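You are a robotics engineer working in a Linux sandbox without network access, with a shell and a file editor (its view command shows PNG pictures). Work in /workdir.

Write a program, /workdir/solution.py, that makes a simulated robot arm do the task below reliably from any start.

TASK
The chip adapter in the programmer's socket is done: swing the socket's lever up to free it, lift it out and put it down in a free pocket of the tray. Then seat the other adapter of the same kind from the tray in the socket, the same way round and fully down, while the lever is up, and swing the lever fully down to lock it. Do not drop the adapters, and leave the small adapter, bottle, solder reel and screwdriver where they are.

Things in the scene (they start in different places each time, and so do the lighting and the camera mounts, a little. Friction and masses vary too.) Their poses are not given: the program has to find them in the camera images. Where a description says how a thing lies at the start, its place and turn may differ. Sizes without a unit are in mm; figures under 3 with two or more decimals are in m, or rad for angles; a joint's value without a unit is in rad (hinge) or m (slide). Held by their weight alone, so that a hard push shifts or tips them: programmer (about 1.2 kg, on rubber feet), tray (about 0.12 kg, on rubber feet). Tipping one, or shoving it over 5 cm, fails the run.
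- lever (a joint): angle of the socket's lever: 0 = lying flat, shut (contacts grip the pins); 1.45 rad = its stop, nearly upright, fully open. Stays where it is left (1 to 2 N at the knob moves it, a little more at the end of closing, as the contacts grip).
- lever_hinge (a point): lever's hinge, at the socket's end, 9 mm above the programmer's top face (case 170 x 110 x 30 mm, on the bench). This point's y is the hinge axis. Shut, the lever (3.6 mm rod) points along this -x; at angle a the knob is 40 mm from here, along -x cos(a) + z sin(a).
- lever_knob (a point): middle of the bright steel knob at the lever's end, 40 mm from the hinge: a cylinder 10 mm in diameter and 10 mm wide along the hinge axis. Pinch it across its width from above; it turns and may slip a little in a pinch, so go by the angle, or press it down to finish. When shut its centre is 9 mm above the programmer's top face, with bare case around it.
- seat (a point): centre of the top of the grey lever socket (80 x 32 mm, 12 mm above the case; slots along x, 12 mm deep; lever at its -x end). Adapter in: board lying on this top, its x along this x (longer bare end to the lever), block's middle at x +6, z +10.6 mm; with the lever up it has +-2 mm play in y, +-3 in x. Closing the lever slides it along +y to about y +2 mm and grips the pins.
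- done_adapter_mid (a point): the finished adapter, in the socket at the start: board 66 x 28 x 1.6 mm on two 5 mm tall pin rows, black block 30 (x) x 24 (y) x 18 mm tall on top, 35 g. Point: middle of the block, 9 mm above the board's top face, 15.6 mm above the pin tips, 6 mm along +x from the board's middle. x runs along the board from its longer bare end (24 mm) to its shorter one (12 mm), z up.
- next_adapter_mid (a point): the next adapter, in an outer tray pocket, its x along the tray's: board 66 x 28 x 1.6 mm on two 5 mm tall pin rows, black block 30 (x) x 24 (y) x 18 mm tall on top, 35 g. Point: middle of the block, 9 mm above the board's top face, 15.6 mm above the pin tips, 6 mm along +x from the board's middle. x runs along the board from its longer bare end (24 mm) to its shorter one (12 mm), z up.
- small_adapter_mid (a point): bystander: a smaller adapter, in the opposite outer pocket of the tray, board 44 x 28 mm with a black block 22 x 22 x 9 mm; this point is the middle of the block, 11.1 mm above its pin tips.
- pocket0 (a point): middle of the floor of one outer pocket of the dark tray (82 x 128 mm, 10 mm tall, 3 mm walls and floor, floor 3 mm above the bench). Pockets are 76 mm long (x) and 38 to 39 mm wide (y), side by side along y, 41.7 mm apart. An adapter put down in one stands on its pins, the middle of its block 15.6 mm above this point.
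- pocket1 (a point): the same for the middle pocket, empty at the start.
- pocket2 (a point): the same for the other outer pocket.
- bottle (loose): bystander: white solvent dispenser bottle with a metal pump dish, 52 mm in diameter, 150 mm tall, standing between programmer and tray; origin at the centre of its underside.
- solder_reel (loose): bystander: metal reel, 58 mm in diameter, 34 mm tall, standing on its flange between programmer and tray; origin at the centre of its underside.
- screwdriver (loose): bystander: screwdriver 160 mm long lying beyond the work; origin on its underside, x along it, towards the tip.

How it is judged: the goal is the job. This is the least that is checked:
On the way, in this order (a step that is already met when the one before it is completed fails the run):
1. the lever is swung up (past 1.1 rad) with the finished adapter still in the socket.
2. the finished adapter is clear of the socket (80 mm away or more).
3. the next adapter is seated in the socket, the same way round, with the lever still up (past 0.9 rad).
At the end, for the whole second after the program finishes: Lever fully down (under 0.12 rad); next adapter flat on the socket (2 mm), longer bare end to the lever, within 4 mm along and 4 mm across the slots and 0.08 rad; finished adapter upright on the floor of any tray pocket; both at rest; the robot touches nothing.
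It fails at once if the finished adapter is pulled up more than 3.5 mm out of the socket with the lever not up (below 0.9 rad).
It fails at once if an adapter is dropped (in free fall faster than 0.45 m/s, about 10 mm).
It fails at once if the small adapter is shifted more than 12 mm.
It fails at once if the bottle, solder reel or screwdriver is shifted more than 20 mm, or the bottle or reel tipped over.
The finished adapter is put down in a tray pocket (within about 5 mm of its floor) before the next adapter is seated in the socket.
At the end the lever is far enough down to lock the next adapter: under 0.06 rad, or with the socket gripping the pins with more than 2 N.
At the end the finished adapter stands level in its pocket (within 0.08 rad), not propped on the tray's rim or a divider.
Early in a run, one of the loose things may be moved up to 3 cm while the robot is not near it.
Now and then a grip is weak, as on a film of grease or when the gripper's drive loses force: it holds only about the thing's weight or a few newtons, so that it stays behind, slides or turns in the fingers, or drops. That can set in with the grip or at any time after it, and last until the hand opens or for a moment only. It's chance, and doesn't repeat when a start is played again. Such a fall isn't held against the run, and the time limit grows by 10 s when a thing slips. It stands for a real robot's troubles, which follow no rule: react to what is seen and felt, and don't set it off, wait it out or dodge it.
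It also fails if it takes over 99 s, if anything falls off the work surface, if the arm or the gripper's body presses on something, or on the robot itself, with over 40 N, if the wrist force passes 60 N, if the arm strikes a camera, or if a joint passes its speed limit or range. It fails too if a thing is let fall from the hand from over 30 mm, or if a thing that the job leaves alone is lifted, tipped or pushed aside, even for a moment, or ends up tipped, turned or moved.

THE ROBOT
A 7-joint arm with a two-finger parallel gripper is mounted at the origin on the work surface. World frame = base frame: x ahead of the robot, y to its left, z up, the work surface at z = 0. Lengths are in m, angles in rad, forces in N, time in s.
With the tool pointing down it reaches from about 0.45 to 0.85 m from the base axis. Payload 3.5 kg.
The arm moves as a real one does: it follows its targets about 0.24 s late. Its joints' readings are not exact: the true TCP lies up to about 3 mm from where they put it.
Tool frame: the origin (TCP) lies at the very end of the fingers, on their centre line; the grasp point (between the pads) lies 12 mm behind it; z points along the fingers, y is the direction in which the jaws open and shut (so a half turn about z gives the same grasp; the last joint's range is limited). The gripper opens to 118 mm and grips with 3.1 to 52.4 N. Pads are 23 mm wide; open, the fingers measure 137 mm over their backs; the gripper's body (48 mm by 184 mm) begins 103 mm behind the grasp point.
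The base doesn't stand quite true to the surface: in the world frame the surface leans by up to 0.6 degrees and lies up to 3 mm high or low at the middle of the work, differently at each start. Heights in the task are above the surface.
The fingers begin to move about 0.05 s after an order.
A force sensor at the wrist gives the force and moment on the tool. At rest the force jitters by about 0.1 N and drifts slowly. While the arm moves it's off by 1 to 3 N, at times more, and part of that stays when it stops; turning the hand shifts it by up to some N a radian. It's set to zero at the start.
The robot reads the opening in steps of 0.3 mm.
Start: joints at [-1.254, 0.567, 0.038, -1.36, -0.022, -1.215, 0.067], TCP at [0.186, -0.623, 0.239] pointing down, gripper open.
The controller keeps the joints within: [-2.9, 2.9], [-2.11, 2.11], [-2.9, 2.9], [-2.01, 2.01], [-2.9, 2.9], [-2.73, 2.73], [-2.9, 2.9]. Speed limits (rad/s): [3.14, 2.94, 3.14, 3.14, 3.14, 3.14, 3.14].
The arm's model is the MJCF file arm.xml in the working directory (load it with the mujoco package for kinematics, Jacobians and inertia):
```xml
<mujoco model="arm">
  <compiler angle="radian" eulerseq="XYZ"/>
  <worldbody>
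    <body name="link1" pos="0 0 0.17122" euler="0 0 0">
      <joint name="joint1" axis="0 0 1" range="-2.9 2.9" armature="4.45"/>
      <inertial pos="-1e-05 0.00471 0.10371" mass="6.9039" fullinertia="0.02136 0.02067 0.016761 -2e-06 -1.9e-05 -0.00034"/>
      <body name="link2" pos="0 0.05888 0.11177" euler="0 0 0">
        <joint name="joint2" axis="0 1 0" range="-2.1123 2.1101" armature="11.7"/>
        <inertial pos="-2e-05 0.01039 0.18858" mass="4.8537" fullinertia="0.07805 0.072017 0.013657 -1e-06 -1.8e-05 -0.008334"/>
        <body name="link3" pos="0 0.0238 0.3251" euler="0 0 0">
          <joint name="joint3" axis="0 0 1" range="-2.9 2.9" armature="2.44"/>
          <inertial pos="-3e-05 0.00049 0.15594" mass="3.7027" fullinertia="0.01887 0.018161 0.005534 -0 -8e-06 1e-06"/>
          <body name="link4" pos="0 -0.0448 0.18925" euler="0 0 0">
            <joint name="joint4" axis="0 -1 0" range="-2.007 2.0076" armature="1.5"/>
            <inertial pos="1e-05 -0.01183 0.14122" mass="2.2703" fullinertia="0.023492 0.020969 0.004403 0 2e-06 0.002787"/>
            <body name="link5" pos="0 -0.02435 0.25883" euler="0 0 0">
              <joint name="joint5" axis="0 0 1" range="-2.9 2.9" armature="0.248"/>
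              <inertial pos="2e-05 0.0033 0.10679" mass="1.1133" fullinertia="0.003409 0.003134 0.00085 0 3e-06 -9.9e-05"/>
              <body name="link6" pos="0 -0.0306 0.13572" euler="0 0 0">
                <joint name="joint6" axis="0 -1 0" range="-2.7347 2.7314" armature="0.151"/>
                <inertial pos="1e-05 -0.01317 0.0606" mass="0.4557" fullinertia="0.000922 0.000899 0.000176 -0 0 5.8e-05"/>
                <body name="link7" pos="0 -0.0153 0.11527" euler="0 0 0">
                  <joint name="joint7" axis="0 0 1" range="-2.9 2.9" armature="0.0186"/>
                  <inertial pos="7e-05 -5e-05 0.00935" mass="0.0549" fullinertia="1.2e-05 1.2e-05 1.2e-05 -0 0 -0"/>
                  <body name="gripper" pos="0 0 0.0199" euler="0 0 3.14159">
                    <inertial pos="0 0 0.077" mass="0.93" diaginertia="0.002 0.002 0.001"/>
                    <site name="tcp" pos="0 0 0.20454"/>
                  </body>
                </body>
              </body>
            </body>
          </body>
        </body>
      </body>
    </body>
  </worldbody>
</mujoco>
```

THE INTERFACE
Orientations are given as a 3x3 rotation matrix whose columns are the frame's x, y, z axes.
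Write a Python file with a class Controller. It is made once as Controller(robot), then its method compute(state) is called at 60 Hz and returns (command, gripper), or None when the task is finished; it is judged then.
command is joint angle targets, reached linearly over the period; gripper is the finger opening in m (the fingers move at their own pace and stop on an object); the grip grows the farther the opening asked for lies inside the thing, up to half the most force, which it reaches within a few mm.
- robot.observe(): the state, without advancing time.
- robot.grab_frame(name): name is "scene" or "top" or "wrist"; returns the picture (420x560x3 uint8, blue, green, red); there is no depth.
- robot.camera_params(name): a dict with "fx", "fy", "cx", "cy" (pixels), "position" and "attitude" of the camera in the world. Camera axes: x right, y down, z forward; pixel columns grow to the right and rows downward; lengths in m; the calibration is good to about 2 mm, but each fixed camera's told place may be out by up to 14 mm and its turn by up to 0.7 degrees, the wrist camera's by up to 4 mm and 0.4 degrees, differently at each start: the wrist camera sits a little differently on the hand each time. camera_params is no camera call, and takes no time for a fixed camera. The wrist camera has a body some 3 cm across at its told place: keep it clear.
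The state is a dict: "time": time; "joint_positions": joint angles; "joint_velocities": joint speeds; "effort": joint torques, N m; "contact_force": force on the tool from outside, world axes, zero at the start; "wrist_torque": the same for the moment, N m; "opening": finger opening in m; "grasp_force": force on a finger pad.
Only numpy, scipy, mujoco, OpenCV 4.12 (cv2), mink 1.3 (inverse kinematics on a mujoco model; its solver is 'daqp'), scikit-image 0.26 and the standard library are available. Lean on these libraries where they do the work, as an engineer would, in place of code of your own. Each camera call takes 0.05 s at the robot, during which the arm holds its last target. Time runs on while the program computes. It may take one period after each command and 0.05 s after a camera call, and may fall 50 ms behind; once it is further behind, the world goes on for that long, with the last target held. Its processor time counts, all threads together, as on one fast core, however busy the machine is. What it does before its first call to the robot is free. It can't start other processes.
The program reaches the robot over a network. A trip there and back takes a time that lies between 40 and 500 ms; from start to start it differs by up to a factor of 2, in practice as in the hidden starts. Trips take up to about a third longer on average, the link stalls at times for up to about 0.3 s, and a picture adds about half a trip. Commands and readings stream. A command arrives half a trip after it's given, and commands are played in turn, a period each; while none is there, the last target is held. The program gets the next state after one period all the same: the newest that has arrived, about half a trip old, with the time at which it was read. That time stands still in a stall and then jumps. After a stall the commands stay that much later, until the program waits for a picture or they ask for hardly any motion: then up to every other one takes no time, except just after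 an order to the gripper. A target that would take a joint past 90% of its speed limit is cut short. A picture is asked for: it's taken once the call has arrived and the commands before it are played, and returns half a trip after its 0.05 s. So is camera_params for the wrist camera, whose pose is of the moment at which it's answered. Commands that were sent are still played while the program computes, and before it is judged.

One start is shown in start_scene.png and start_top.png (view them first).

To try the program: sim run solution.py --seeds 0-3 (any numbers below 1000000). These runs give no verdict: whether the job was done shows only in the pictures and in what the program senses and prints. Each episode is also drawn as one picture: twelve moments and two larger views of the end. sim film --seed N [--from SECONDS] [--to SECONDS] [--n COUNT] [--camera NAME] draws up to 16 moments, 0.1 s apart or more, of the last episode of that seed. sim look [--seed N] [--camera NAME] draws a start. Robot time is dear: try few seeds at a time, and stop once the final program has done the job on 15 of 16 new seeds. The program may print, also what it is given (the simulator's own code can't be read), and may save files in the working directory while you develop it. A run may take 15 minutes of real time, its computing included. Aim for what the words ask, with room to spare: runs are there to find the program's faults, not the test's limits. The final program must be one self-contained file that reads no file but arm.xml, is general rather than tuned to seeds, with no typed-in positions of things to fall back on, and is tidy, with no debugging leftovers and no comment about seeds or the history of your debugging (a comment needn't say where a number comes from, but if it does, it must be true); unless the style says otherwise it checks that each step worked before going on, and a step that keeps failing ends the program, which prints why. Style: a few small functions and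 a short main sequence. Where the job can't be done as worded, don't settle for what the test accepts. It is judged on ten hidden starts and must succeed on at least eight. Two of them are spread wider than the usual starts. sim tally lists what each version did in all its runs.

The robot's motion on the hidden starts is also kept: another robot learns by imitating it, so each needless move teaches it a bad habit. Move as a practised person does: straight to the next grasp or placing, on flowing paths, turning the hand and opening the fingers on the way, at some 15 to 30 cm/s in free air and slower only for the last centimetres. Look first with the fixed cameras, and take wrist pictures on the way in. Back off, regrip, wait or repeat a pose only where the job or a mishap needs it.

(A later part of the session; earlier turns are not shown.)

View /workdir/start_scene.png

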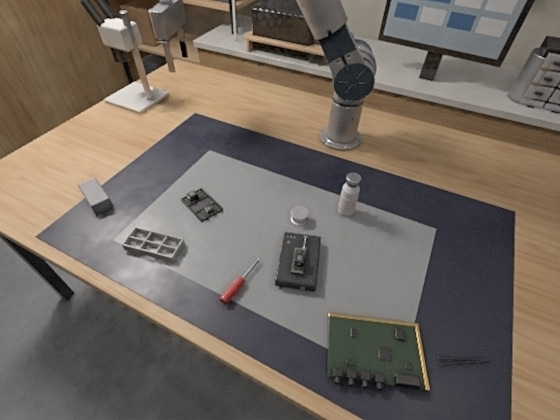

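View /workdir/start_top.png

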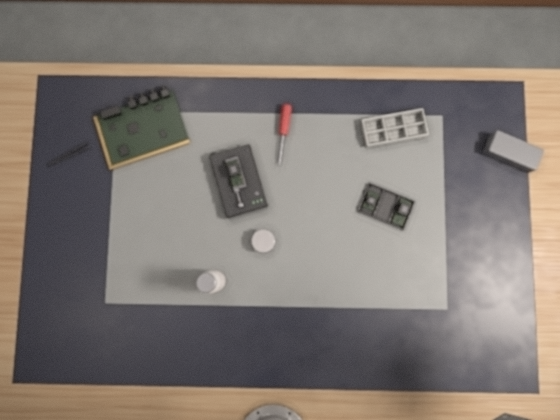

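```bash
cd /workdir && md5sum solution.py && sed -n 1,620p solution.py
```

```bash
cd /workdir && sed -n 620,1250p solution.py
```

```text
2d271ebc362bc1c0904c292ff21eb3e5  solution.py
"""Swap the chip adapter in a programmer's lever socket for the next one from the tray.

Things are found by fitting edge models to pictures: roughly with the fixed cameras, then
finely with the wrist camera just before each grasp or placing. Poses are 4x4 matrices.
Lengths are in m, except in the edge models and boxes, which are written in mm.
"""
from collections import namedtuple
from itertools import product

import cv2
import mink
import mujoco
import numpy as np
from scipy.interpolate import BSpline
from scipy.spatial.transform import Rotation, Slerp

cv2.setNumThreads(1)

MM = 1e-3
DT = 1 / 60
X, Y, Z = np.eye(3)


class Failure(Exception):
    """A step did not work and cannot be put right."""


# ---------------------------------------------------------------- geometry

def pose(position=(0, 0, 0), rotvec=(0, 0, 0)):
    T = np.eye(4)
    T[:3, :3] = Rotation.from_rotvec(rotvec).as_matrix()
    T[:3, 3] = position
    return T


inv = np.linalg.inv
norm = np.linalg.norm


def apply(T, points):
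    return np.asarray(points) @ T[:3, :3].T + T[:3, 3]


def raised(T, height):
    return pose(height * Z) @ T


def yaw_of(T):
    return np.arctan2(T[1, 0], T[0, 0])


def tilt_of(T):
    return np.arccos(np.clip(T[2, 2], -1, 1))


def box(T, low, high):
    return T, np.minimum(low, high) * MM, np.maximum(low, high) * MM


def hidden(eye, points, boxes):
    """Which of the points lie behind one of the boxes, seen from the eye."""
    result = np.zeros(len(points), bool)
    for T, low, high in boxes:
        start = apply(inv(T), eye)
        ray = apply(inv(T), points) - start + 1e-12
        a, b = (low - start) / ray, (high - start) / ray
        enter, leave = np.minimum(a, b).max(1), np.maximum(a, b).min(1)
        result |= (enter < leave) & (enter < 0.995)
    return result


# ---------------------------------------------------------------- edge fitting
# A model has one row per edge point: place, tangent, direction of the brighter side,
# picture channel, and how much the edge counts if its contrast is seen reversed.

GREY, GREEN = 0, 1


def edge(a, b, bright, channel=GREY, reverse=0.4, step=3.0):
    a, b = np.array(a, float), np.array(b, float)
    count = max(1, round(norm(b - a) / step))
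    return np.array([[*(a + (b - a) * (i + 0.5) / count) * MM, *(b - a) / norm(b - a), *bright,
                      channel, reverse] for i in range(count)])


def rectangle(x0, x1, y0, y1, z, inside, **style):
    """A level rectangle that is brighter (inside = 1) or darker (-1) than its surround."""
    return np.vstack([edge((x0, y0, z), (x1, y0, z), inside * Y, **style),
                      edge((x0, y1, z), (x1, y1, z), -inside * Y, **style),
                      edge((x0, y0, z), (x0, y1, z), inside * X, **style),
                      edge((x1, y0, z), (x1, y1, z), -inside * X, **style)])


def disc(centre, radius, count=8, **style):
    """A level, bright disc."""
    rows = []
    for angle in np.arange(count) * 2 * np.pi / count:
        out = np.cos(angle) * X + np.sin(angle) * Y
        point, along = centre + radius * out, 0.1 * np.cross(Z, out)
        rows.append(edge(point - along, point + along, -out, **style))
    return np.vstack(rows)


def placed(T, model):
    R = T[:3, :3].T
    return np.hstack([apply(T, model[:, :3]), model[:, 3:6] @ R, model[:, 6:9] @ R, model[:, 9:]])


def sample(image, pixels):
    return cv2.remap(image, pixels.astype(np.float32), None, cv2.INTER_LINEAR,
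                     borderMode=cv2.BORDER_REPLICATE)


def flatten(project, model):
    """Projected edge points and their unit normals, which point to the brighter side."""
    points = project(model[:, :3])
    normal = (project(model[:, :3] + 1e-4 * model[:, 3:6]) - points)[:, ::-1] * (1, -1)
    bright = project(model[:, :3] + 1e-4 * model[:, 6:9]) - points
    normal *= np.where((normal * bright).sum(1) < 0, -1, 1)[:, None]
    return points, normal / (norm(normal, axis=1, keepdims=True) + 1e-12)


def edge_field(image, soft=3.0):
    """The gradient of each channel, scaled so that any clear edge has a length near 1."""
    gx, gy = (cv2.Sobel(image, cv2.CV_32F, *order, scale=1 / 8) for order in ((1, 0), (0, 1)))
    size = np.sqrt(gx * gx + gy * gy)
    scale = cv2.dilate(size, np.ones((3, 3), np.uint8)) + soft
    return gx / scale, gy / scale


class View:
    """A picture, as a grey and a greenness channel, with its camera and what blocks its sight."""

    def __init__(self, picture, params, camera=None, blockers=()):
        self.focal = np.array([params["fx"], params["fy"]])
        self.centre = np.array([params["cx"], params["cy"]])
        self.camera = camera_pose(params) if camera is None else camera
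        self.blockers = list(blockers)
        self.size = np.array(picture.shape[1::-1])
        blue, green, red = cv2.split(picture.astype(np.float32))
        grey = (blue + green + red) / 3
        greenness = 4 * (green - (red + blue) / 2)
        self.image = cv2.merge([cv2.GaussianBlur(grey, (0, 0), 0.6),
                                cv2.GaussianBlur(greenness, (0, 0), 1.0)])

    @property
    def eye(self):
        return self.camera[:3, 3]

    def project(self, points):
        local = (points - self.eye) @ self.camera[:3, :3]
        return local[..., :2] / np.maximum(local[..., 2:], 1e-3) * self.focal + self.centre

    def frames(self, pixels):
        return ((pixels > 3) & (pixels < self.size - 4)).all(-1)

    def clear_mask(self):
        mask = np.ones(self.image.shape[:2], np.uint8)
        for T, low, high in self.blockers:
            corners = self.project(apply(T, list(product(*zip(low, high)))))
            cv2.fillConvexPoly(mask, cv2.convexHull(corners.astype(np.int32)), 0)
        return mask

    def sees(self, points, boxes=()):
        return self.frames(self.project(points)) & ~hidden(self.eye, points, [*self.blockers, *boxes])


def camera_pose(params):
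    T = pose(params["position"])
    T[:3, :3] = params["attitude"]
    return T


def search(view, model, guess, reach, cell, turns=(0,)):
    """Slide and turn a model in the guess's xy plane; return the best pose and its score."""
    def to_cells(points):
        eye = apply(inv(guess), view.eye)
        return (eye + (points - eye) * eye[2] / (eye[2] - points[:, 2:]))[:, :2] / cell

    outlines = [flatten(to_cells, placed(pose(rotvec=turn * Z), model)) for turn in turns]
    border = int(max(abs(points).max() for points, _ in outlines)) + 2
    nx, ny = np.ceil(np.broadcast_to(reach, 2) / cell).astype(int)
    u, v = np.meshgrid(np.arange(-nx - border, nx + border + 1), np.arange(-ny - border, ny + border + 1))
    pixels = view.project(apply(guess, np.dstack([u, v, 0 * u]) * cell))
    blur = 0.5 * cell * view.focal[0] / norm(view.eye - guess[:3, 3])
    gx, gy = edge_field(sample(cv2.GaussianBlur(view.image, (0, 0), blur), pixels))
    framed = sample(view.clear_mask(), pixels) * view.frames(pixels)
    responses, best = {}, (guess, -1.0)
    for turn, (points, normal) in zip(turns, outlines):
        total = np.zeros((2 * ny + 1, 2 * nx + 1), np.float32)
        sectors = np.rint(np.arctan2(normal[:, 1], normal[:, 0]) * 8 / np.pi) % 16
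        for (i, j), sector, (channel, reverse) in zip(np.rint(points).astype(int) + border, sectors, model[:, 9:]):
            key = sector, channel, reverse
            if key not in responses:
                angle = np.float32(sector * np.pi / 8)
                along = (gx[..., int(channel)] * np.cos(angle) + gy[..., int(channel)] * np.sin(angle)) * framed
                responses[key] = np.maximum(along, -np.float32(reverse) * along)
            total += responses[key][j:j + 2 * ny + 1, i:i + 2 * nx + 1]
        _, score, _, (i, j) = cv2.minMaxLoc(total / len(model))
        if score > best[1]:
            best = guess @ pose(((i - nx) * cell, (j - ny) * cell, 0), turn * Z), score
    return best


def match_edges(view, model, window):
    """For each edge point: its normal, the offset in pixels to the picture's edge, the contrast."""
    points, normal = flatten(view.project, model)
    steps = np.arange(-window - 1, window + 1.1, 0.5)
    rows = np.arange(len(model))
    profile = sample(view.image, points[:, None] + steps[:, None] * normal[:, None])[rows, :, model[:, 9].astype(int)]
    slope = profile[:, 2:] - profile[:, :-2]
    slope = np.maximum(slope, -model[:, 10:] * slope)
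    peak = 1 + (slope[:, 1:-1] * (1 - 0.5 * (steps[2:-2] / window) ** 2)).argmax(1)
    before, top, after = (slope[rows, peak + i] for i in (-1, 0, 1))
    fraction = np.clip((after - before) / np.maximum(2 * top - before - after, 1e-6), -1, 1)
    return normal, steps[peak + 1] + 0.25 * fraction, top


def refine(sights, T, prior, spread, solids=(), windows=(5, 4, 3, 2, 2)):
    """Fit a pose to (view, model) pairs; return it and the share of visible edges that agree.

    spread gives the pose's likely distance from the prior along and about its own axes.
    solids are the model's own boxes, which hide some of its edges.
    """
    boxes = [box(T, *solid) for solid in solids]
    sights = [(view, model[view.sees(apply(T, model[:, :3]), boxes)]) for view, model in sights]
    if min(len(model) for _, model in sights) < 20:
        return T, 0.0
    for window in windows:
        slopes, offsets, contrasts = [], [], []
        for view, model in sights:
            normal, offset, contrast = match_edges(view, placed(T, model), window)
            points = model[:, :3]
            nudged = [points + 1e-6 * d for d in (X, Y, Z, *(np.cross(axis, points) for axis in (X, Y, Z)))]
            shift = view.project(apply(T, nudged)) - view.project(apply(T, points))
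            slopes.append((shift * normal).sum(2).T / 1e-6)
            offsets.append(offset)
            contrasts.append(contrast)
        J, offset, contrast = np.vstack(slopes), np.hstack(offsets), np.hstack(contrasts)
        to_prior = inv(T) @ prior
        pull = np.r_[to_prior[:3, 3], Rotation.from_matrix(to_prior[:3, :3]).as_rotvec()]
        stiffness = 1 / np.square(spread)
        step = np.zeros(6)
        for tolerance in (window / 2, window / 3, window / 4):
            weight = np.clip(contrast / 6, 0, 1) ** 2 / (1 + ((offset - J @ step) / tolerance) ** 2)
            step = np.linalg.solve((J.T * weight) @ J + np.diag(stiffness), J.T @ (weight * offset) + stiffness * pull)
        T = T @ pose(step[:3], step[3:])
    return T, np.mean((abs(offset - J @ step) < 0.9) & (contrast > 3))


# ---------------------------------------------------------------- models

def finger_model(opening):
    """The fingers' outlines and black pads, in the tool frame."""
    rows = []
    for side in (-1, 1):
        face, base, back, root = side * (opening / MM / 2 + np.array([0, 2.7, 9.1, 11.1]))
        out = side * Y
        rows += [edge((10.4, base, 0), (10.4, back, 0), Z, reverse=1, step=1),
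                 edge((10.4, back, 0), (10.4, root, -95), out, reverse=1, step=5),
                 edge((10, base, -1), (10, base, -63.5), out),
                 edge((-10, face, -1), (10, face, -1), -out),
                 edge((-10, face, -1), (-10, face, -63.5), -out),
                 edge((-10, base, -63.5), (10, base, -63.5), out),
                 edge((10, face, -1), (10, base, -1), Z, step=1),
                 edge((-10, face, -63.5), (-10, base, -63.5), -X, step=1)]
    return np.vstack(rows)


def sides(x0, x1, y0, y1, eye):
    """The sides of a level rectangle: ends, outward direction, and whether each faces the eye."""
    corners = np.array([(x0, y0, 0), (x1, y0, 0), (x1, y1, 0), (x0, y1, 0)], float)
    for a, b in zip(corners, np.roll(corners, -1, axis=0)):
        out = np.cross(b - a, Z) / norm(b - a)
        yield a + 0.04 * (b - a), b + 0.04 * (a - b), out, (eye / MM - a) @ out > 0


def programmer_model(eye):
    """The programmer's edges as seen from the eye, in the frame of the seat."""
    rows = [FITTINGS]
    for a, b, out, facing in sides(-102.2, 66.5, -54.8, 54.8, eye):
        depth = 40 if facing else 17 - 2.5 * abs(out[0])
        rows.append(edge(a - depth * Z, b - depth * Z, out, step=12 if facing else 4))
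    rows += [edge(a, b, -out) for a, b, out, facing in sides(-40, 40, -16.1, 16.1, eye) if not facing]
    return np.vstack(rows)


def empty_programmer(eye):
    return np.vstack([programmer_model(eye), *SLOT_ENDS])


def tray_model(eye):
    """The tray's edges as seen from the eye, in the frame of the middle pocket's floor."""
    rows = [rectangle(-38, 38, -61, 61, 7, -1, reverse=0, step=4)]
    rows += [edge((-36, y + 1.5 * side, 7), (36, y + 1.5 * side, 7), -side * Y, reverse=0, step=6)
             for y, side in product((-20.8, 20.8), (-1, 1))]
    for a, b, out, facing in sides(-41, 41, -64, 64, eye):
        if facing:
            rows += [edge(a + 7 * Z, b + 7 * Z, -out, reverse=0, step=8),
                     edge(a - 3 * Z, b - 3 * Z, out, reverse=0, step=8)]
        else:
            rows.append(edge(a + 7 * Z, b + 7 * Z, out, step=4))
    return np.vstack(rows)


def lever_model(angle, eye):
    """Rod and knob as seen from the eye, in the frame of the seat.

    The knob is a mirror: it shows the dark case on its near side and the ceiling beyond that.
    """
    hinge, knob = HINGE / MM, knob_at(angle) / MM
    near = np.cross(Y, eye / MM - knob)
    near /= norm(near)
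    horizon = 5 * np.sin(np.arccos(-near[2]) / 2)
    far = -np.sqrt(25 - horizon ** 2)
    rows = [edge(knob + at * near - 4.5 * Y, knob + at * near + 4.5 * Y, bright * near, reverse=0, step=1.2)
            for at, bright in ((5, 1), (horizon, -1), (far, 1))]
    for out in (-Y, Y):
        end, foot = knob + 5 * out, hinge + 1.8 * out
        rows += [edge(foot + 0.15 * (knob - hinge), foot + 0.8 * (knob - hinge), out, reverse=1, step=4),
                 edge(end + far * near, end + horizon * near, -out, reverse=0, step=0.8),
                 edge(end + horizon * near, end + 5 * near, out, reverse=0, step=1)]
    return np.vstack(rows)


def silhouette(low, high, eye, inside, **style):
    """The outline of a box as seen from the eye."""
    rows, bounds, axes = [], {-1: np.array(low, float), 1: np.array(high, float)}, np.eye(3)
    for (i, j, k), p, q in product(((0, 1, 2), (1, 2, 0), (2, 0, 1)), (-1, 1), (-1, 1)):
        if (p * (eye[j] / MM - bounds[p][j]) > 0) != (q * (eye[k] / MM - bounds[q][k]) > 0):
            corner = bounds[p] * axes[j] + bounds[q] * axes[k]
            out = p * axes[j] + q * axes[k]
            rows.append(edge(corner + low * axes[i], corner + high * axes[i], -inside * out, **style))
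    return np.vstack(rows)


def lying_adapter(eye):
    """The outlines of an adapter's board and block, for when its top is out of sight."""
    board = (-33, -14, 0), (33, 14, 1.6)
    block = silhouette(*BLOCK, eye, -1, reverse=0, step=1.5)
    model = np.vstack([silhouette(*board, eye, 1, channel=GREEN, reverse=0),
                       silhouette(*board, eye, -1, reverse=0, step=5), block[block[:, 2] > 4 * MM]])
    solids = [box(np.eye(4), np.add(low, 0.5), np.subtract(high, 0.5)) for low, high in (board, BLOCK)]
    return model[~hidden(eye, model[:, :3], solids)]


def bottle_model(towards):
    """The bottle's outline as seen from a level direction."""
    side = np.cross(Z, towards)

    def near_arc(height, radius):
        ring = disc(height * Z, radius, 16, reverse=1)
        return ring[ring[:, :3] @ towards > 0]

    flanks = [edge(26 * s * side + 5 * Z, 26 * s * side + 105 * Z, side, reverse=1, step=9) for s in (-1, 1)]
    return np.vstack([*flanks, near_arc(2, 25), near_arc(128, 16), disc(150 * Z, 21, 16, reverse=1)])


def loaded_programmer(eye):
    """The programmer as at the start: adapter in, lever shut."""
    return np.vstack([programmer_model(eye)[len(FITTINGS):], BUTTON, ADAPTER[::2], lever_model(0, eye)[::2]])


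def loaded_tray(_eye):
    """The tray as at the start: a green board in each outer pocket."""
    boards = [rectangle(-27, 27, y - 14, y + 14, 7, 1, channel=GREEN, reverse=0, step=9) for y in (-41.7, 41.7)]
    return np.vstack([TRAY_OUTLINE, *boards])


def knob_at(angle):
    """The knob's middle in the frame of the seat."""
    return HINGE + 40 * MM * (Z * np.sin(angle) - X * np.cos(angle))


HINGE = np.array([-43.7, 10, -3]) * MM
SEAT_HEIGHT, CASE_HEIGHT, FLOOR_HEIGHT, PIN_LENGTH = 42 * MM, 30 * MM, 3 * MM, 5 * MM
POCKET_PITCH = 41.7 * MM

CASE = (-103, -55, -42), (67, 55, -12)
CASE_OUTLINE = rectangle(-85, 85, -55, 55, -17, -1, reverse=0, step=10)
TRAY_OUTLINE = rectangle(-41, 41, -64, 64, 5, -1, reverse=0, step=8)
BUTTON = disc(np.array([-63.4, -36.1, -11.5]), 5.1, 12)
LAMPS = [rectangle(-85.6, -80.5, y - 1.65, y + 1.65, -11.5, 1, step=2) for y in (-22, -32, -42)]
SCREWS = [disc(np.array([x, y, -11.7]), 2.7, reverse=0.8) for x, y in ((52, 42), (52, -42), (-88, 42))]
SLOT_ENDS = [edge((34 * end, y - 3, 0), (34 * end, y + 3, 0), end * X, reverse=0, step=1.2)
             for end, y in product((-1, 1), (7.3, -8))]
FITTINGS = np.vstack([BUTTON, *LAMPS, *SCREWS])

# An adapter's frame lies in the middle of its board's underside.
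CHIPS = np.vstack([rectangle(-1.55, 13.55, -6.05, 6.05, 19.9, 1, step=1.5),
                   rectangle(-26.7, -23.4, -5.05, -2.85, 2.4, 1, reverse=0, step=0.7)])
ADAPTER = np.vstack([CHIPS, rectangle(-33, 33, -14.2, 14.2, 1.6, 1, channel=GREEN, reverse=0),
                     *(edge((x, -11, 1.6), (x, 11, 1.6), X, reverse=1) for x in (-33, 33))])
FINE_ADAPTER = np.vstack([CHIPS, *(disc(np.array([2.54 * (pad - 11.5), y, 1.9]), 0.8, 4, reverse=0)
                                  for pad, y in product(np.r_[0:8, 21:24], (-12.6, 12.6)))])
BLOCK = (-9, -12, 2.5), (21, 12, 19.5)
BOARD = (-35, -16, -1), (35, 16, 1)
LEANING, ON_ITS_SIDE = 0.72, 1.68  # rolls at which an adapter rests on its board's edge and its pins or block

GRIPPER_BODY = (-24, -92, -205), (24, 92, -115)
WRIST_CAMERA = (24, -18, -205), (102, 22, -165)


# ---------------------------------------------------------------- perception

def turns_within(limit, step):
    return step * np.arange(-round(limit / step), round(limit / step) + 1)


ALL_TURNS = turns_within(np.pi, 0.1)


def finger_boxes(tool, opening):
    half = opening / MM / 2
    return [box(tool, (-12, side * (half - 0.5), 1), (12, side * (half + 12), -115)) for side in (-1, 1)]


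def adapter_boxes(T):
    return [box(T, *BLOCK), box(T, *BOARD)]


def level(T, height):
    return pose((*T[:2, 3], height), yaw_of(T) * Z)


def shows_top(view, T):
    ray = view.eye - T[:3, 3]
    return ray @ T[:3, 2] > 0.45 * norm(ray)


def nearer(view, T, rise):
    """The pose moved along the line of sight until it is higher by `rise`."""
    ray = view.eye - T[:3, 3]
    return pose(ray * rise / ray[2]) @ T


def true_mount(told, params, shots):
    """The wrist camera's pose on the hand, from (picture, opening) shots of the fingers."""
    sights = [(View(picture, params, told), finger_model(opening)) for picture, opening in shots]
    hand, _ = search(*sights[0], pose(), 7 * MM, 0.7 * MM)
    hand, agreement = refine(sights, hand, pose(), [3 * MM] * 3 + [0.002] * 3)
    if agreement < 0.4:
        raise Failure("the wrist camera does not show the fingers where they should be")
    return inv(hand) @ told


def best_of(results):
    return max(results, key=lambda result: result[1])


def find_near(view, model_from, guesses, reach):
    """The best pose and score, in a fixed camera's picture, of a model that depends on the eye."""
    return best_of(search(view, model_from(apply(inv(guess), view.eye)), guess, reach, 2 * MM, turns_within(0.12, 0.03))
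                   for guess in guesses)


def find_station(view, outline, model_from, origin):
    """Search the arm's reach from above for a dark outline that has the model's details in it.

    origin is the model's, from the outline's middle on the bench. The find is masked in the view.
    """
    known, results = view.blockers, []
    size = abs(outline[:, :2]).max(0) / MM + 5
    for _ in range(5):
        middle, _ = search(view, outline, pose((0.58, 0, origin[2])), (0.28, 0.52), 5 * MM, turns_within(1.6, 0.08))
        ways_round = [middle @ pose(rotvec=turn * Z) @ pose(origin[0] * X) for turn in (0, np.pi)]
        footprint = box(middle, (*-size, -1), (*size, 0))
        results.append((*find_near(view, model_from, ways_round, 24 * MM), footprint))
        view.blockers = [*view.blockers, footprint]
        if results[-1][1] > 0.48:
            break
    T, score, footprint = best_of(results)
    if score < 0.35:
        raise Failure("programmer and tray are not both in the picture from above")
    view.blockers = [*known, footprint]
    return T


def fit_station(view, model_from, guess, known):
    """The pose of the programmer or tray in a wrist picture, or None.

    If the guess is `known` from an earlier wrist picture, it is only touched up, or else kept.
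    """
    T = guess
    if not known:
        model = model_from(apply(inv(T), view.eye))
        T, _ = search(view, model, T, 45 * MM, 1.5 * MM, turns_within(0.15, 0.03))
    model = model_from(apply(inv(T), view.eye))
    results = []
    for rise in (0, -2, 2) if known else (0, -3, 3, -6, 6, -9, 9):
        start, _ = search(view, model, nearer(view, T, rise * MM), (3.5 if known else 7) * MM, 0.7 * MM)
        results.append(refine([(view, model)], start, level(start, start[2, 3]),
                              [0.002, 0.002, 0.003, 0.004, 0.004, 0.1], windows=(3, 3, 2, 2)))
    T, agreement = best_of(results)
    if agreement > (0.6 if known else 0.45):
        return T
    return guess if known else None


def fit_adapter(view, T, spread):
    """Fit an adapter by its board, then by its solder pads; return pose and agreement."""
    rough, _ = refine([(view, ADAPTER)], T, T, spread, [BLOCK])
    results = []
    for start in (rough, T, nearer(view, rough, 3.5 * MM), nearer(view, rough, -3.5 * MM)):  # the pads repeat
        fine, pads = refine([(view, FINE_ADAPTER)], start, T, spread, [BLOCK], (2, 2, 1.5))
        _, outline = refine([(view, ADAPTER)], fine, fine, [1e-4] * 6, [BLOCK], (2,))
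        results.append((fine, 0.65 * pads + 0.35 * outline))
    return best_of(results)


def find_adapter(view, guesses):
    """The pose of an adapter that stands near one of the guesses, or None."""
    T, _ = best_of(search(view, ADAPTER, guess, 9 * MM, 0.7 * MM, turns_within(0.15, 0.05)) for guess in guesses)
    free, agreement = fit_adapter(view, T, [0.01, 0.01, 0.004, 0.1, 0.1, 0.2])
    if agreement < 0.55:
        return None
    if abs(free[2, 3] - T[2, 3]) < 2.5 * MM and tilt_of(free) < 0.06:
        return fit_adapter(view, T, [0.01, 0.01, 0.0001, 0.002, 0.002, 0.2])[0]
    return free


def scan_rolled(view, model, roll, guess, reach, cell, turns):
    """Search in a level plane for a model that is rolled about its x axis."""
    rolled = pose(rotvec=roll * X)
    T, score = search(view, placed(rolled, model), guess, reach, cell, turns)
    return T @ rolled, score


def find_fallen_adapter(view, spot):
    """The pose of an adapter that stands or leans near a spot on the bench, or None."""
    best, spread = (None, 0.75), [0.01, 0.01, 0.01, 0.3, 0.3, 0.2]
    for roll, height in product((0, -LEANING, LEANING), (9 * MM, SEAT_HEIGHT - 3 * MM)):
        rough, _ = scan_rolled(view, ADAPTER[::2], roll, pose(spot + height * Z), 0.12, 1.7 * MM, ALL_TURNS)
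        guesses = [rough @ pose(rotvec=(*tilt, 0)) @ pose(rotvec=turn * Z)
                   for turn, *tilt in product((0, np.pi), (0, -0.25, 0.25), (0, -0.2, 0.2))]
        nearby = [search(view, ADAPTER, guess, 7 * MM, MM) for guess in guesses if shows_top(view, guess)]
        for T, _ in sorted(nearby, key=lambda result: -result[1])[:3]:
            best = best_of([best, fit_adapter(view, fit_adapter(view, T, spread)[0], spread)])
        if best[1] > 0.8:
            break
    return best[0]


def find_lying_adapter(view, spot, seat):
    """The pose of an adapter on its side near a spot, on the bench or the programmer, or None."""
    rough, _ = best_of(scan_rolled(view, lying_adapter(0.3 * side * Y + aside * Z), side * ON_ITS_SIDE,
                                   pose(spot + 14 * MM * Z), 0.12, 1.7 * MM, ALL_TURNS)
                       for side, aside in product((-1, 1), (-0.1, 0.1)))
    if hidden(view.eye, rough[None, :3, 3], [box(seat, *CASE)])[0]:
        rough = nearer(view, rough, CASE_HEIGHT)
    results = []
    for turn, roll in product((0, np.pi), (-ON_ITS_SIDE, ON_ITS_SIDE)):
        guess = level(rough, rough[2, 3]) @ pose(rotvec=turn * Z)
        model = lying_adapter(apply(inv(guess @ pose(rotvec=roll * X)), view.eye))
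        results.append(scan_rolled(view, model, roll, guess, 15 * MM, 0.7 * MM, turns_within(0.15, 0.02)))
    T, score = best_of(results)
    return T if score > 0.36 else None


def find_held_adapter(view, tool, expected):
    """The pose of the adapter in the fingers, where it may have slid or turned, or None."""
    jaw = expected[:3, :3].T @ tool[:3, 1]
    spread = np.r_[(4 - 3 * abs(jaw)) * MM, 0.01 + 0.1 * abs(jaw)]
    pivot = pose((6 * MM, 0, 12 * MM))
    results = [fit_adapter(view, expected, spread)]
    for turn in sorted(turns_within(0.6, 0.12), key=abs):
        if best_of(results)[1] > 0.88:
            break
        turned = raised(expected @ pivot @ pose(rotvec=turn * jaw) @ inv(pivot), -4 * MM)
        results.append(fit_adapter(view, search(view, ADAPTER, turned, 10 * MM, 0.7 * MM)[0], spread))
    T, agreement = best_of(results)
    return T if agreement > 0.5 else None


def edge_support(view, field, model, shifts=np.zeros((1, 3))):
    """How well the picture's edges bear out a model, for each shift of it."""
    _, normal = flatten(view.project, model)
    pixels = view.project(model[:, :3] + shifts[:, None])
    along = (sample(field, pixels) * normal).sum(2) * view.frames(pixels)
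    return np.maximum(along, -model[:, 10] * along).mean(1)


def lever_angle(view, seat, low, high):
    """The lever's angle between two bounds."""
    field = np.dstack(edge_field(view.image[..., GREY], soft=8))
    eye = apply(inv(seat), view.eye)

    def support(angle):
        return edge_support(view, field, placed(seat, lever_model(angle, eye)))[0]

    rough = max(np.arange(low, high + 0.01, 0.04), key=support)
    return np.clip(max(rough + turns_within(0.03, 0.01), key=support), 0, 1.45)


class Scene:
    """What is known of the things on the bench."""

    def __init__(self, top, side):
        self.seat = find_station(top, CASE_OUTLINE, loaded_programmer, (18 * MM, 0, SEAT_HEIGHT))
        self.tray = find_station(top, TRAY_OUTLINE, loaded_tray, (0, 0, FLOOR_HEIGHT))
        if self.tray[:3, 0] @ self.seat[:3, 0] < 0:
            self.tray = self.tray @ pose(rotvec=np.pi * Z)
        self.landmarks = {"top": (self.seat, self.tray),
                          "scene": (find_near(side, loaded_programmer, [self.seat], 55 * MM)[0],
                                    find_near(side, loaded_tray, [self.tray], 55 * MM)[0])}
        self.seat_known = self.tray_known = False  # whether the wrist camera has measured them
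        self.lever = 0.0
        self.lever_bounds = None  # if set, the next picture measures the lever between these
        self.adapters = {"finished": self.seat, "next": None}
        self.sighted = set()  # the adapters that have been seen since they were last touched
        self.next_side = 0
        self.bottle = (self.seat[:3, 3] + self.tray[:3, 3]) / 2 * (1, 1, 0)
        if not self.find_bottle({"top": top, "scene": side}, 0.25, 0.3):
            raise Failure("the bottle is not to be seen")

    def as_seen_by(self, camera, points):
        """Where a fixed camera puts points of the bench, going by where it put programmer and tray."""
        a, b, seen_a, seen_b = (complex(*T[:2, 3]) for T in (self.seat, self.tray, *self.landmarks[camera]))
        seen = seen_a + (points[:, 0] + 1j * points[:, 1] - a) * (seen_b - seen_a) / (b - a)
```

```text
        seen = seen_a + (points[:, 0] + 1j * points[:, 1] - a) * (seen_b - seen_a) / (b - a)
        return np.c_[seen.real, seen.imag, points[:, 2]]

    def find_bottle(self, views, reach, needed):
        """Look for the bottle around its last place; return whether it was found."""
        u, v = np.meshgrid(*[turns_within(reach, 3.5 * MM)] * 2)
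        places = self.bottle + np.c_[u.ravel(), v.ravel(), np.zeros(u.size)]
        total = 0
        for camera, view in views.items():
            towards = (view.eye - self.bottle) * (1, 1, 0)
            model = placed(pose(self.bottle), bottle_model(towards / norm(towards)))
            field = np.dstack(edge_field(view.image[..., GREY]))
            support = edge_support(view, field, model, self.as_seen_by(camera, places) - self.bottle)
            if camera == "top" and len(views) > 1:
                support = cv2.dilate(support.reshape(u.shape), np.ones((7, 7), np.uint8)).ravel()
            total += support / len(views)
        if total.max() > needed:
            self.bottle = places[total.argmax()]
        return total.max() > needed

    def update(self, view, spot, carrying):
        """Take in a wrist picture of the things around a spot."""
        def near(T):
            return T is not None and norm(T[:2, 3] - spot[:2]) < 0.12 and shows_top(view, T)

        if near(self.seat):
            self.update_programmer(view, empty_programmer if carrying else programmer_model)
        elif near(self.tray) and (carrying or self.tray_known):
            self.update_tray(view)
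        for name, T in self.adapters.items():
            if not carrying and near(T) and (seen := find_adapter(view, [T])) is not None:
                self.adapters[name] = seen
                self.sighted.add(name)

    def update_programmer(self, view, model_from):
        seat = fit_station(view, model_from, self.seat, self.seat_known)
        if seat is None:
            raise Failure("the programmer is not in the wrist picture")
        if not self.seat_known:
            self.tray = pose(seat[:3, 3] - self.seat[:3, 3]) @ self.tray
            self.bottle = self.bottle + (seat[:3, 3] - self.seat[:3, 3]) * (1, 1, 0)
            self.adapters["finished"] = seat @ pose(2 * MM * Y)
        self.seat, self.seat_known = seat, True
        if self.lever_bounds:
            self.lever, self.lever_bounds = lever_angle(view, seat, *self.lever_bounds), None

    def update_tray(self, view):
        tray = fit_station(view, tray_model, self.tray, self.tray_known)
        if tray is None:
            raise Failure("the tray is not in the wrist picture")
        self.tray, self.tray_known = tray, True
        if self.adapters["next"] is None:
            guesses = [self.pocket(side) @ pose(rotvec=turn * Z) for side, turn in product((-1, 1), (0, np.pi))]
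            self.adapters["next"] = find_adapter(view, guesses)
            if self.adapters["next"] is None:
                raise Failure("the next adapter is in neither of the tray's outer pockets")
            self.next_side = np.sign((inv(tray) @ self.adapters["next"])[1, 3])

    def other_adapters(self, name):
        """Boxes around the adapters in the tray that are not the named one."""
        pockets = (-1, 1) if name == "finished" else (0, -self.next_side)
        return [part for pocket in pockets for part in adapter_boxes(self.pocket(pocket))]

    def bench_height(self):
        return self.seat[2, 3] - SEAT_HEIGHT

    def pocket(self, index):
        """The pose of an adapter that stands in a pocket; the middle pocket is 0."""
        return self.tray @ pose((0, index * POCKET_PITCH, PIN_LENGTH))

    def destination(self, name):
        """The socket, or the middle pocket, a little off centre to leave room beside the next adapter."""
        return self.seat if name == "next" else self.pocket(0) @ pose(-self.next_side * MM * Y)

    def in_place(self, name):
        """Whether the adapter has been seen level and fully down at its destination."""
        if name not in self.sighted:
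            return False
        offset = inv(self.destination(name)) @ self.adapters[name]
        room, turn = ((3.5, 3, 2), 0.07) if name == "next" else ((7, 7, 2), 0.2)
        return all(abs(offset[:3, 3]) / MM < room) and tilt_of(offset) < 0.05 and abs(yaw_of(offset)) < turn

    def bottle_balls(self, margin):
        """Balls (x, y, z, radius) that cover the bottle with a margin."""
        rings = [disc(height * Z, radius, 10)[:, :3] for height, radius in ((30, 26), (65, 26), (100, 26), (138, 22))]
        centres = np.vstack(rings) + self.bottle + self.bench_height() * Z
        return np.c_[centres, np.full(len(centres), margin)]

    def obstacles(self, margin):
        """Balls for the bottle and the lever's knob; all else is lower than the hand's routes."""
        return np.vstack([self.bottle_balls(margin), [*apply(self.seat, knob_at(self.lever)), 12 * MM]])


# ---------------------------------------------------------------- planning

DOWN = np.diag([1.0, -1, -1, 1])
SHOULDER = np.array([0, 0, 0.283])
HAND_LENGTH = 0.34
WRIST_REACH = 0.512, 0.89
SPEED, ACCELERATION = 0.28, 0.7
TURN_RADIUS = 0.2  # a turn of the hand is timed like the arc it sweeps at this radius


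def hand_angles(T):
    """Yaw, pitch and roll from pointing down, with the yaw taken around the arm's heading."""
    angles = Rotation.from_matrix((T @ DOWN)[:3, :3]).as_euler("ZYX")
    heading = np.arctan2(T[1, 3], T[0, 3])
    angles[0] = heading + (angles[0] - heading + np.pi) % (2 * np.pi) - np.pi
    return angles


def hand_boxes(opening):
    tool = np.eye(4)
    return [box(tool, *GRIPPER_BODY), box(tool, *WRIST_CAMERA), *finger_boxes(tool, opening)]


def trespass(tools, boxes, balls):
    """How far the worst of the tool poses leaves the arm's reach or puts a box into a ball."""
    tools = np.asarray(tools)
    wrist = tools[:, :3, 3] - HAND_LENGTH * tools[:, :3, 2] - SHOULDER
    distance = norm(wrist, axis=1)
    twist = np.angle((tools[:, 0, 0] + 1j * tools[:, 1, 0]) / (wrist[:, 0] + 1j * wrist[:, 1]))
    depth = 0
    for T, low, high in boxes:
        frames = tools @ T
        local = (balls[:, :3] - frames[:, None, :3, 3]) @ frames[:, :3, :3]
        outside = np.maximum(low - local, local - high)
        gap = norm(np.maximum(outside, 0), axis=2) + np.minimum(outside.max(2), 0)
        depth = max(depth, (balls[:, 3] - gap).max())
    return depth + max(0, WRIST_REACH[0] - distance.min(), distance.max() - WRIST_REACH[1], abs(twist).max() - 2.75)


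def curve(start, end, via, count=120):
    """Tool poses along a smooth curve drawn by the via points; the hand turns as it travels."""
    points = np.array([start[:3, 3], *via, end[:3, 3]])
    degree = min(2, len(points) - 1)
    knots = np.r_[[0] * degree, np.linspace(0, 1, len(points) - degree + 1), [1] * degree]
    u = np.linspace(0, 1, count)
    progress = np.clip((u - 0.2) / 0.7 if len(via) > 2 else u / 0.7, 0, 1)
    first, last = hand_angles(start), hand_angles(end)
    tools = np.tile(np.eye(4), (count, 1, 1))
    angles = first + np.outer(progress ** 2 * (3 - 2 * progress), last - first)
    tools[:, :3, :3] = Rotation.from_euler("ZYX", angles).as_matrix() @ DOWN[:3, :3]
    tools[:, :3, 3] = BSpline(knots, points, degree)(u)
    return tools


def route(start, end, lift, boxes, balls):
    """The shortest clear curve that first rises straight up by `lift`."""
    a, b = start[:3, 3] + lift * Z, end[:3, 3]
    distance = norm((b - a)[:2])
    if distance < 0.12:
        heights = max(a[2], b[2]) + np.array([0, 0.02, 0.04, 0.08])
        options = [[a - 0.3 * lift * Z, (*a[:2], z), (*(a + b)[:2] / 2, z)] for z in heights]
    else:
        options, aside = [], np.cross(Z, b - a) / distance
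        detours = product(turns_within(0.27, 0.03), (0.09, 0.12, 0.16, 0.22))
        for bow, height in sorted(detours, key=lambda d: np.hypot(d[0], 1.5 * (d[1] - 0.07))):
            middle = [np.maximum(a + share * (b - a) + bow * aside, (-1, -1, height)) for share in (0.3, 0.8)]
            options.append(([a - 0.3 * lift * Z, a + 0.6 * lift * Z] if lift else [(a + middle[0]) / 2]) + middle)
    unavoidable = trespass([start, end], boxes, balls) + MM
    depths = []
    for via in options:
        depths.append(trespass(curve(start, end, via, 40), boxes, balls))
        if depths[-1] < unavoidable:
            break
    return curve(start, end, options[np.argmin(depths)])


def timed(tools, speed=SPEED, first=SPEED, last=SPEED):
    """Resample a curve at the control rate; `first` and `last` limit the speed near its ends."""
    points, rotations = tools[:, :3, 3], Rotation.from_matrix(tools[:, :3, :3])
    chords = np.diff(points, axis=0)
    steps = np.maximum(norm(chords, axis=1), TURN_RADIUS * (rotations[:-1].inv() * rotations[1:]).magnitude()) + 1e-9
    s = np.r_[0, np.cumsum(steps)]
    bend = norm(np.diff(chords / steps[:, None], axis=0), axis=1) / steps[1:]
    limit = np.minimum(speed, np.r_[0, np.sqrt(ACCELERATION / (bend + 1e-6)) + 0.01, 0])
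    limit = np.minimum(limit, np.where(s < 8 * MM, first, np.inf))
    limit = np.minimum(limit, np.where(s > s[-1] - 7 * MM, last, np.inf))
    v = np.sqrt((limit ** 2 + 2 * ACCELERATION * abs(s[:, None] - s)).min(1))
    t = np.r_[0, np.cumsum(2 * steps / (v[1:] + v[:-1]))]
    ticks = np.linspace(0, t[-1], int(t[-1] / DT) + 2)[1:]
    result = np.tile(np.eye(4), (len(ticks), 1, 1))
    result[:, :3, :3] = Slerp(t, rotations)(ticks).as_matrix()
    result[:, :3, 3] = np.transpose([np.interp(ticks, t, axis) for axis in points.T])
    return result


def choose_grasp(options, places, balls):
    """Of (effort, tool pose on the thing) options, the easiest that is clear at all the thing's places."""
    def cost(option):
        tools = [place @ option[1] for place in places]
        lean = max(tilt_of(tool @ DOWN) for tool in tools)
        jaws_aslant = max(abs(tool[2, 1]) for tool in tools) > 0.2
        return option[0] + lean + 20 * jaws_aslant + 300 * trespass(tools, hand_boxes(40 * MM), balls)

    return min(options, key=cost)[1]


def block_grasp(turn, lean):
    tip = (6 * MM, 0, (5.3 + 11.5 * abs(np.sin(lean))) * MM)
    return pose(tip, turn * Z) @ pose(-7 * MM * np.sin(lean) * X, lean * Y) @ DOWN


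def lever_swing(seat, grasp, start, end):
    """Tool poses that swing the pinched knob; it turns in the pads about a point off its middle."""
    angles = np.linspace(start, end, 60)
    pivots = 1.5 * MM * (np.outer(np.sin(angles), X) + np.outer(np.cos(angles), Z))
    return np.array([seat @ pose(knob_at(angle) + pivot - pivots[0]) @ grasp for angle, pivot in zip(angles, pivots)])


def creep(start, depth, speed):
    return [raised(start, -down) for down in np.arange(0, depth, speed * DT)]


def knob_grasp(lean, roll):
    depth = (4 - 6 * abs(np.sin(lean)) - 8 * abs(roll)) * MM
    return pose(rotvec=roll * X) @ pose(rotvec=lean * Y) @ pose(-depth * Z) @ DOWN


BLOCK_GRASPS = [(0.3 * abs(turn), block_grasp(turn, lean))
                for turn, lean in product(np.pi / 2 * np.arange(-1, 3), 0.08 * np.arange(-12, 6))
                if lean > -0.41 or abs(turn) == np.pi / 2]
KNOB_GRASPS = [(2.5 * abs(roll), knob_grasp(lean, roll))
               for lean, roll in product(turns_within(0.42, 0.06), turns_within(0.12, 0.04))]


# ---------------------------------------------------------------- the arm

LEAD = 0.09  # s of the arm's lag that the commands make up for
STICTION = np.array([8, 6, 4, 9, 3, 6, 2]) * 1e-4  # rad s of error that a joint's servo needs to overcome friction


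class Arm:
    """Motion and gripping. The moves are generators that yield one command per period."""

    def __init__(self, robot):
        model = mujoco.MjModel.from_xml_path("arm.xml")
        self.ordered, self.measured = mink.Configuration(model), mink.Configuration(model)
        self.tool_task = mink.FrameTask("tcp", "site", position_cost=1.0, orientation_cost=0.3)
        self.elbow_task = mink.PostureTask(model, cost=0.05 * np.eye(7)[2])
        self.elbow_task.set_target(np.zeros(7))
        speeds = {model.joint(i).name: 2.2 for i in range(7)}
        self.limits = [mink.ConfigurationLimit(model, min_distance_from_limits=0.01), mink.VelocityLimit(model, speeds)]
        self.elbow_task.gain = 0.05
        self.state = robot.observe()
        self.ordered.update(self.state["joint_positions"])
        self.target = self.tool()
        self.opening = self.state["opening"]
        self.heading = np.zeros(7)  # the way each joint last moved, -1 to 1
        self.primed = np.zeros(7)  # the way its servo has been wound up against friction, -1 to 1
        self.pace = np.zeros(7)

    def tool(self, joints=None):
        self.measured.update(self.state["joint_positions"] if joints is None else joints)
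        return self.measured.get_transform_frame_to_world("tcp", "site").as_matrix()

    def command(self, target):
        self.target = target
        self.tool_task.set_target(mink.SE3.from_matrix(target))
        velocity = mink.solve_ik(self.ordered, [self.tool_task, self.elbow_task], DT, "daqp", 1e-6, limits=self.limits)
        self.ordered.integrate_inplace(velocity, DT)
        self.pace += 0.5 * (velocity - self.pace)
        return self.ordered.q + LEAD * self.pace + self.breakaway(velocity), self.opening

    def breakaway(self, velocity):
        """A brief push for joints that reverse; they would stick and bend the tool's path."""
        self.heading = np.clip(self.heading + velocity * DT / 4e-4, -1, 1)
        change = np.clip(0.5 * (self.heading - self.primed), -0.3, 0.3)
        self.primed += change
        return STICTION * change / DT

    def stay(self):
        """Make the place that the arm has reached its target."""
        self.ordered.update(self.state["joint_positions"])
        self.target = self.tool()

    def follow(self, tools, stop=lambda: False):
        """Send the poses in turn; return whether `stop` cut that short."""
        for tool in tools:
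            if stop():
                return True
            yield self.command(tool)
        return False

    def wait(self, until, seconds):
        """Hold still until a condition is met or the time is up; return whether it was met."""
        end = self.state["time"] + seconds
        while not until() and self.state["time"] < end:
            yield self.command(self.target)
        return until()

    def behind(self):
        return norm((self.target - self.tool())[:3, 3])

    def settle(self, tolerance=1.5 * MM):
        def arrived():
            turn = Rotation.from_matrix((inv(self.target) @ self.tool())[:3, :3]).magnitude()
            return self.behind() < tolerance and turn < 0.01

        yield from self.wait(arrived, 1.5)

    def pushed_up(self, force):
        """A test of whether the upward force on the tool has grown by this much from now."""
        rest = self.state["contact_force"][2]
        return lambda: self.state["contact_force"][2] - rest > force

    def grip(self, width, squeeze):
        """Close on a thing; return whether something of its width is in the fingers."""
        self.opening = width - squeeze
        yield from self.wait(lambda: self.state["opening"] < width + 0.5 * MM or self.state["grasp_force"] > 20, 1.5)
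        if not (yield from self.wait(lambda: self.state["grasp_force"] > 8, 0.15)):
            self.opening -= 0.7 * MM
            yield from self.wait(lambda: self.state["grasp_force"] > 8, 0.4)
        return self.state["grasp_force"] > 4 and self.state["opening"] < width + 3 * MM

    def empty(self):
        return self.state["opening"] < self.opening + 0.8 * MM and self.state["grasp_force"] < 0.1

    def release(self, opening):
        self.opening = opening
        yield from self.wait(lambda: self.state["opening"] > opening - 3 * MM, 1.2)


# ---------------------------------------------------------------- the job

LEVER_OPEN, LEVER_SHUT = 1.43, 0.0
ANY_ANGLE, LOW_ANGLES, HIGH_ANGLES = (-0.08, 1.48), (-0.08, 0.7), (0.7, 1.48)
KNOB_WIDTH, KNOB_OPENING = 10 * MM, 26 * MM
HOVER = 35 * MM
ATTEMPTS = 4


def block_width(grasp):
    return abs(grasp[:2, 1]) @ (30 * MM, 24 * MM)


def block_opening(grasp):
    """Beside a block there is little room for the fingers, over the board's bare ends more."""
    return abs(grasp[:2, 1]) @ (42 * MM, 31.5 * MM)


class Controller:
    def __init__(self, robot):
        self.robot = robot
        self.arm = Arm(robot)
        self.scene = Scene(self.fixed_view("top"), self.fixed_view("scene"))
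        self.wrist = robot.camera_params("wrist")
        self.mount = inv(self.arm.tool()) @ camera_pose(self.wrist)
        self.first_shot = robot.grab_frame("wrist"), self.arm.state["opening"]
        self.held = None  # pose of the adapter in the hand, in the tool frame
        self.above = None  # the thing that the hand is poised over and has just looked at
        self.grasp = None  # the tool pose chosen on that thing
        self.commands = self.main()

    def compute(self, state):
        self.arm.state = state
        try:
            return next(self.commands, None)
        except Failure as reason:
            print(f"Stopped: {reason}.")
            return None

    def main(self):
        for step in (self.open_lever, self.put_finished_adapter_away, self.seat_next_adapter, self.shut_lever):
            name = step.__name__.replace("_", " ")
            for _ in range(ATTEMPTS):
                if (yield from step()):
                    break
                print(f"The step '{name}' did not work.")
            else:
                raise Failure(f"'{name}' failed {ATTEMPTS} times")
        print("The adapters are swapped and the lever is locked.")

    # Each step is checked in the picture taken on the way into the next one.

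    def open_lever(self):
        if not (yield from self.swing_lever(LEVER_OPEN)):
            return False
        yield from self.go_above_adapter("finished")
        return self.scene.lever > 1.2

    def put_finished_adapter_away(self):
        if not (yield from self.transfer("finished")):
            return False
        yield from self.go_above_adapter("next")
        return self.scene.in_place("finished")

    def seat_next_adapter(self):
        if not (yield from self.transfer("next")):
            return False
        yield from self.go_above_knob()
        return self.scene.in_place("next")

    def shut_lever(self):
        if not (yield from self.swing_lever(LEVER_SHUT)):
            return False
        yield from self.go_above_knob()
        return self.scene.lever < 0.05

    # Looking

    def fixed_view(self, camera):
        return View(self.robot.grab_frame(camera), self.robot.camera_params(camera))

    def check_bottle(self):
        for camera in ("scene", "top"):
            if self.scene.find_bottle({camera: self.fixed_view(camera)}, 45 * MM, 0.4):
                return

    def wrist_view(self):
        """A wrist picture and the tool's pose at that moment."""
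        before = self.robot.observe()
        picture = self.robot.grab_frame("wrist")
        after = self.arm.state = self.robot.observe()
        tool = self.arm.tool(0.4 * before["joint_positions"] + 0.6 * after["joint_positions"])
        if self.first_shot:
            self.mount = true_mount(self.mount, self.wrist, [self.first_shot, (picture, after["opening"])])
            self.first_shot = None
        return View(picture, self.wrist, tool @ self.mount, finger_boxes(tool, after["opening"])), tool

    def look(self):
        """Bring up to date what is in the hand and what lies under it."""
        view, tool = self.wrist_view()
        if self.held is not None:
            seen = find_held_adapter(view, tool, tool @ self.held)
            if seen is not None:
                self.held = inv(tool) @ seen
            view.blockers += adapter_boxes(tool @ self.held)
        self.scene.update(view, tool[:3, 3], carrying=self.held is not None)

    # Moving

    def travel(self, goal, lift, stop=lambda: False):
        """Go clear of the obstacles to a pose; return whether `stop` cut that short."""
        arm = self.arm
        boxes = hand_boxes(arm.opening)
        if self.held is not None:
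            boxes += adapter_boxes(self.held)
        tools = route(arm.target, goal, lift, boxes, self.scene.obstacles((35 if self.scene.seat_known else 65) * MM))
        if not (yield from arm.follow(timed(tools, first=0.06), stop)):
            yield from arm.settle()
        return stop()

    def descent(self, goal, last, speed=0.15):
        """Timed poses that line up over the goal and come straight down on it."""
        start = self.arm.target
        drop = start[2, 3] - goal[2, 3]
        return timed(curve(start, goal, [goal[:3, 3] + share * drop * Z for share in (0.85, 0.5)]), speed, last=last)

    def go_above_knob(self):
        if self.above == "knob":
            return
        scene = self.scene
        arriving = not scene.seat_known
        if arriving:
            self.arm.opening = KNOB_OPENING
        hover = scene.seat @ pose((-0.068 if arriving else -0.05, MM, 0.058)) @ self.best_knob_grasp()
        yield from self.travel(hover, 0 if arriving else 20 * MM)
        self.look()
        if arriving and norm(scene.bottle[:2] - hover[:2, 3]) < 0.18:
            self.check_bottle()
        self.above = "knob"

    def best_knob_grasp(self):
        places = [self.scene.seat @ pose(knob_at(angle)) for angle in (0, 0.3, LEVER_OPEN)]
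        return choose_grasp(KNOB_GRASPS, places, self.scene.bottle_balls(15 * MM))

    def swing_lever(self, angle):
        """Pinch the knob, swing it to the angle and let go; return whether it was held throughout."""
        arm, scene = self.arm, self.scene
        yield from self.go_above_knob()
        arc = lever_swing(scene.seat, self.best_knob_grasp(), scene.lever, angle)
        self.above, arm.opening, scene.lever_bounds = None, KNOB_OPENING, ANY_ANGLE
        touching, jammed = arm.pushed_up(8), arm.pushed_up(28)
        swung = False
        if not (yield from arm.follow(self.descent(arc[0], 0.05), touching)):
            yield from arm.settle(3 * MM)
            if (yield from arm.grip(KNOB_WIDTH, 0.75 * MM)):
                swung = not (yield from arm.follow(timed(arc, 0.055, last=0.025), lambda: arm.empty() or jammed()))
            elif arm.empty():  # a low and a high knob can look alike
                scene.lever_bounds = LOW_ANGLES if scene.lever > 0.7 else HIGH_ANGLES
        if swung:
            if angle == LEVER_SHUT:
                yield from arm.follow(creep(arc[-1], 4.5 * MM, 7 * MM), lambda: touching() and arm.behind() < 4 * MM)
            yield from arm.wait(lambda: touching() or arm.behind() < 2 * MM, 0.6)
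            swung = not arm.empty()
        if swung:
            scene.lever_bounds = LOW_ANGLES if angle == LEVER_SHUT else HIGH_ANGLES
        arm.stay()
        yield from arm.release(KNOB_OPENING)
        return swung

    def go_above_adapter(self, name):
        if self.above == name:
            return
        scene = self.scene
        self.check_bottle()
        adapter = scene.adapters[name]
        self.grasp = choose_grasp(BLOCK_GRASPS, [adapter, scene.destination(name)], scene.obstacles(15 * MM))
        self.arm.opening = block_opening(self.grasp)
        yield from self.travel(raised(adapter @ self.grasp, HOVER), 12 * MM)
        self.look()
        self.above = name

    def transfer(self, name):
        """Pick an adapter up and put it down; return whether it stayed in the hand until then."""
        scene = self.scene
        yield from self.go_above_adapter(name)
        if scene.in_place(name):
            return True
        if name in scene.sighted:
            if not (yield from self.pick(name)):
                return False
            hover = raised(scene.destination(name) @ inv(self.held), HOVER)
            if not (yield from self.travel(hover, HOVER, self.arm.empty)):
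                self.look()
            if not self.arm.empty() and (yield from self.put_down(name)):
                return True
        yield from self.look_for_lost(name)
        return False

    def pick(self, name):
        """Come down on the adapter's block and grip it; return whether the grip is firm."""
        arm, adapter = self.arm, self.scene.adapters[name]
        width = block_width(self.grasp)
        self.above = None
        self.scene.sighted.discard(name)
        speed = 0.15 if tilt_of(adapter) < 0.1 else 0.02
        if (yield from arm.follow(self.descent(adapter @ self.grasp, 0.05, speed), arm.pushed_up(5))):
            arm.stay()
        yield from arm.settle(3 * MM)
        for _ in range(2):
            if (yield from arm.grip(width, 4 * MM)):
                self.held = inv(arm.tool()) @ adapter
                return True
            yield from arm.release(block_opening(self.grasp))
        return False

    def put_down(self, name):
        """Lower the adapter until it is felt to stand and let go; return False if it slipped out before."""
        arm, place = self.arm, self.scene.destination(name)
        goal = place @ inv(self.held)
        if norm((goal - arm.target)[:2, 3]) > 4 * MM or tilt_of(inv(arm.target) @ goal) > 0.03:
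            yield from arm.follow(self.descent(raised(goal, 14 * MM), SPEED))
            yield from arm.settle(4 * MM)
        close, standing = raised(goal, MM), arm.pushed_up(3)
        way_down = [*self.descent(close, 0.02), *creep(close, 12 * MM, 5 * MM)]
        yield from arm.follow(way_down, lambda: standing() or arm.empty())
        arm.stay()
        if arm.empty():
            return False
        self.scene.adapters[name], self.held = place, None
        yield from arm.release(block_opening(self.grasp))
        return True

    def look_for_lost(self, name):
        """Find an adapter that has slipped out of the fingers or is not where it was left."""
        arm, scene = self.arm, self.scene
        print(f"Looking for the {name} adapter.")
        spot = np.r_[arm.tool()[:2, 3], scene.bench_height()]
        self.held = self.above = None
        overhead = pose((*spot[:2], 0.11), np.arctan2(spot[1], spot[0]) * Z) @ pose(-0.04 * X)
        if norm(overhead[:2, 3] - scene.bottle[:2]) < 0.1:
            overhead = raised(overhead, 0.07)
        yield from self.travel(overhead @ choose_grasp(KNOB_GRASPS, [overhead], scene.bottle_balls(0)), 20 * MM)
        yield from arm.release(0.08)
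        view, _ = self.wrist_view()
        view.blockers += scene.other_adapters(name)
        found = find_fallen_adapter(view, spot)
        if found is None:
            found = find_lying_adapter(view, spot, scene.seat)
        if found is None:
            raise Failure(f"the {name} adapter is not to be seen upright or on its side where it was lost")
        scene.adapters[name] = found
        scene.sighted.add(name)
```

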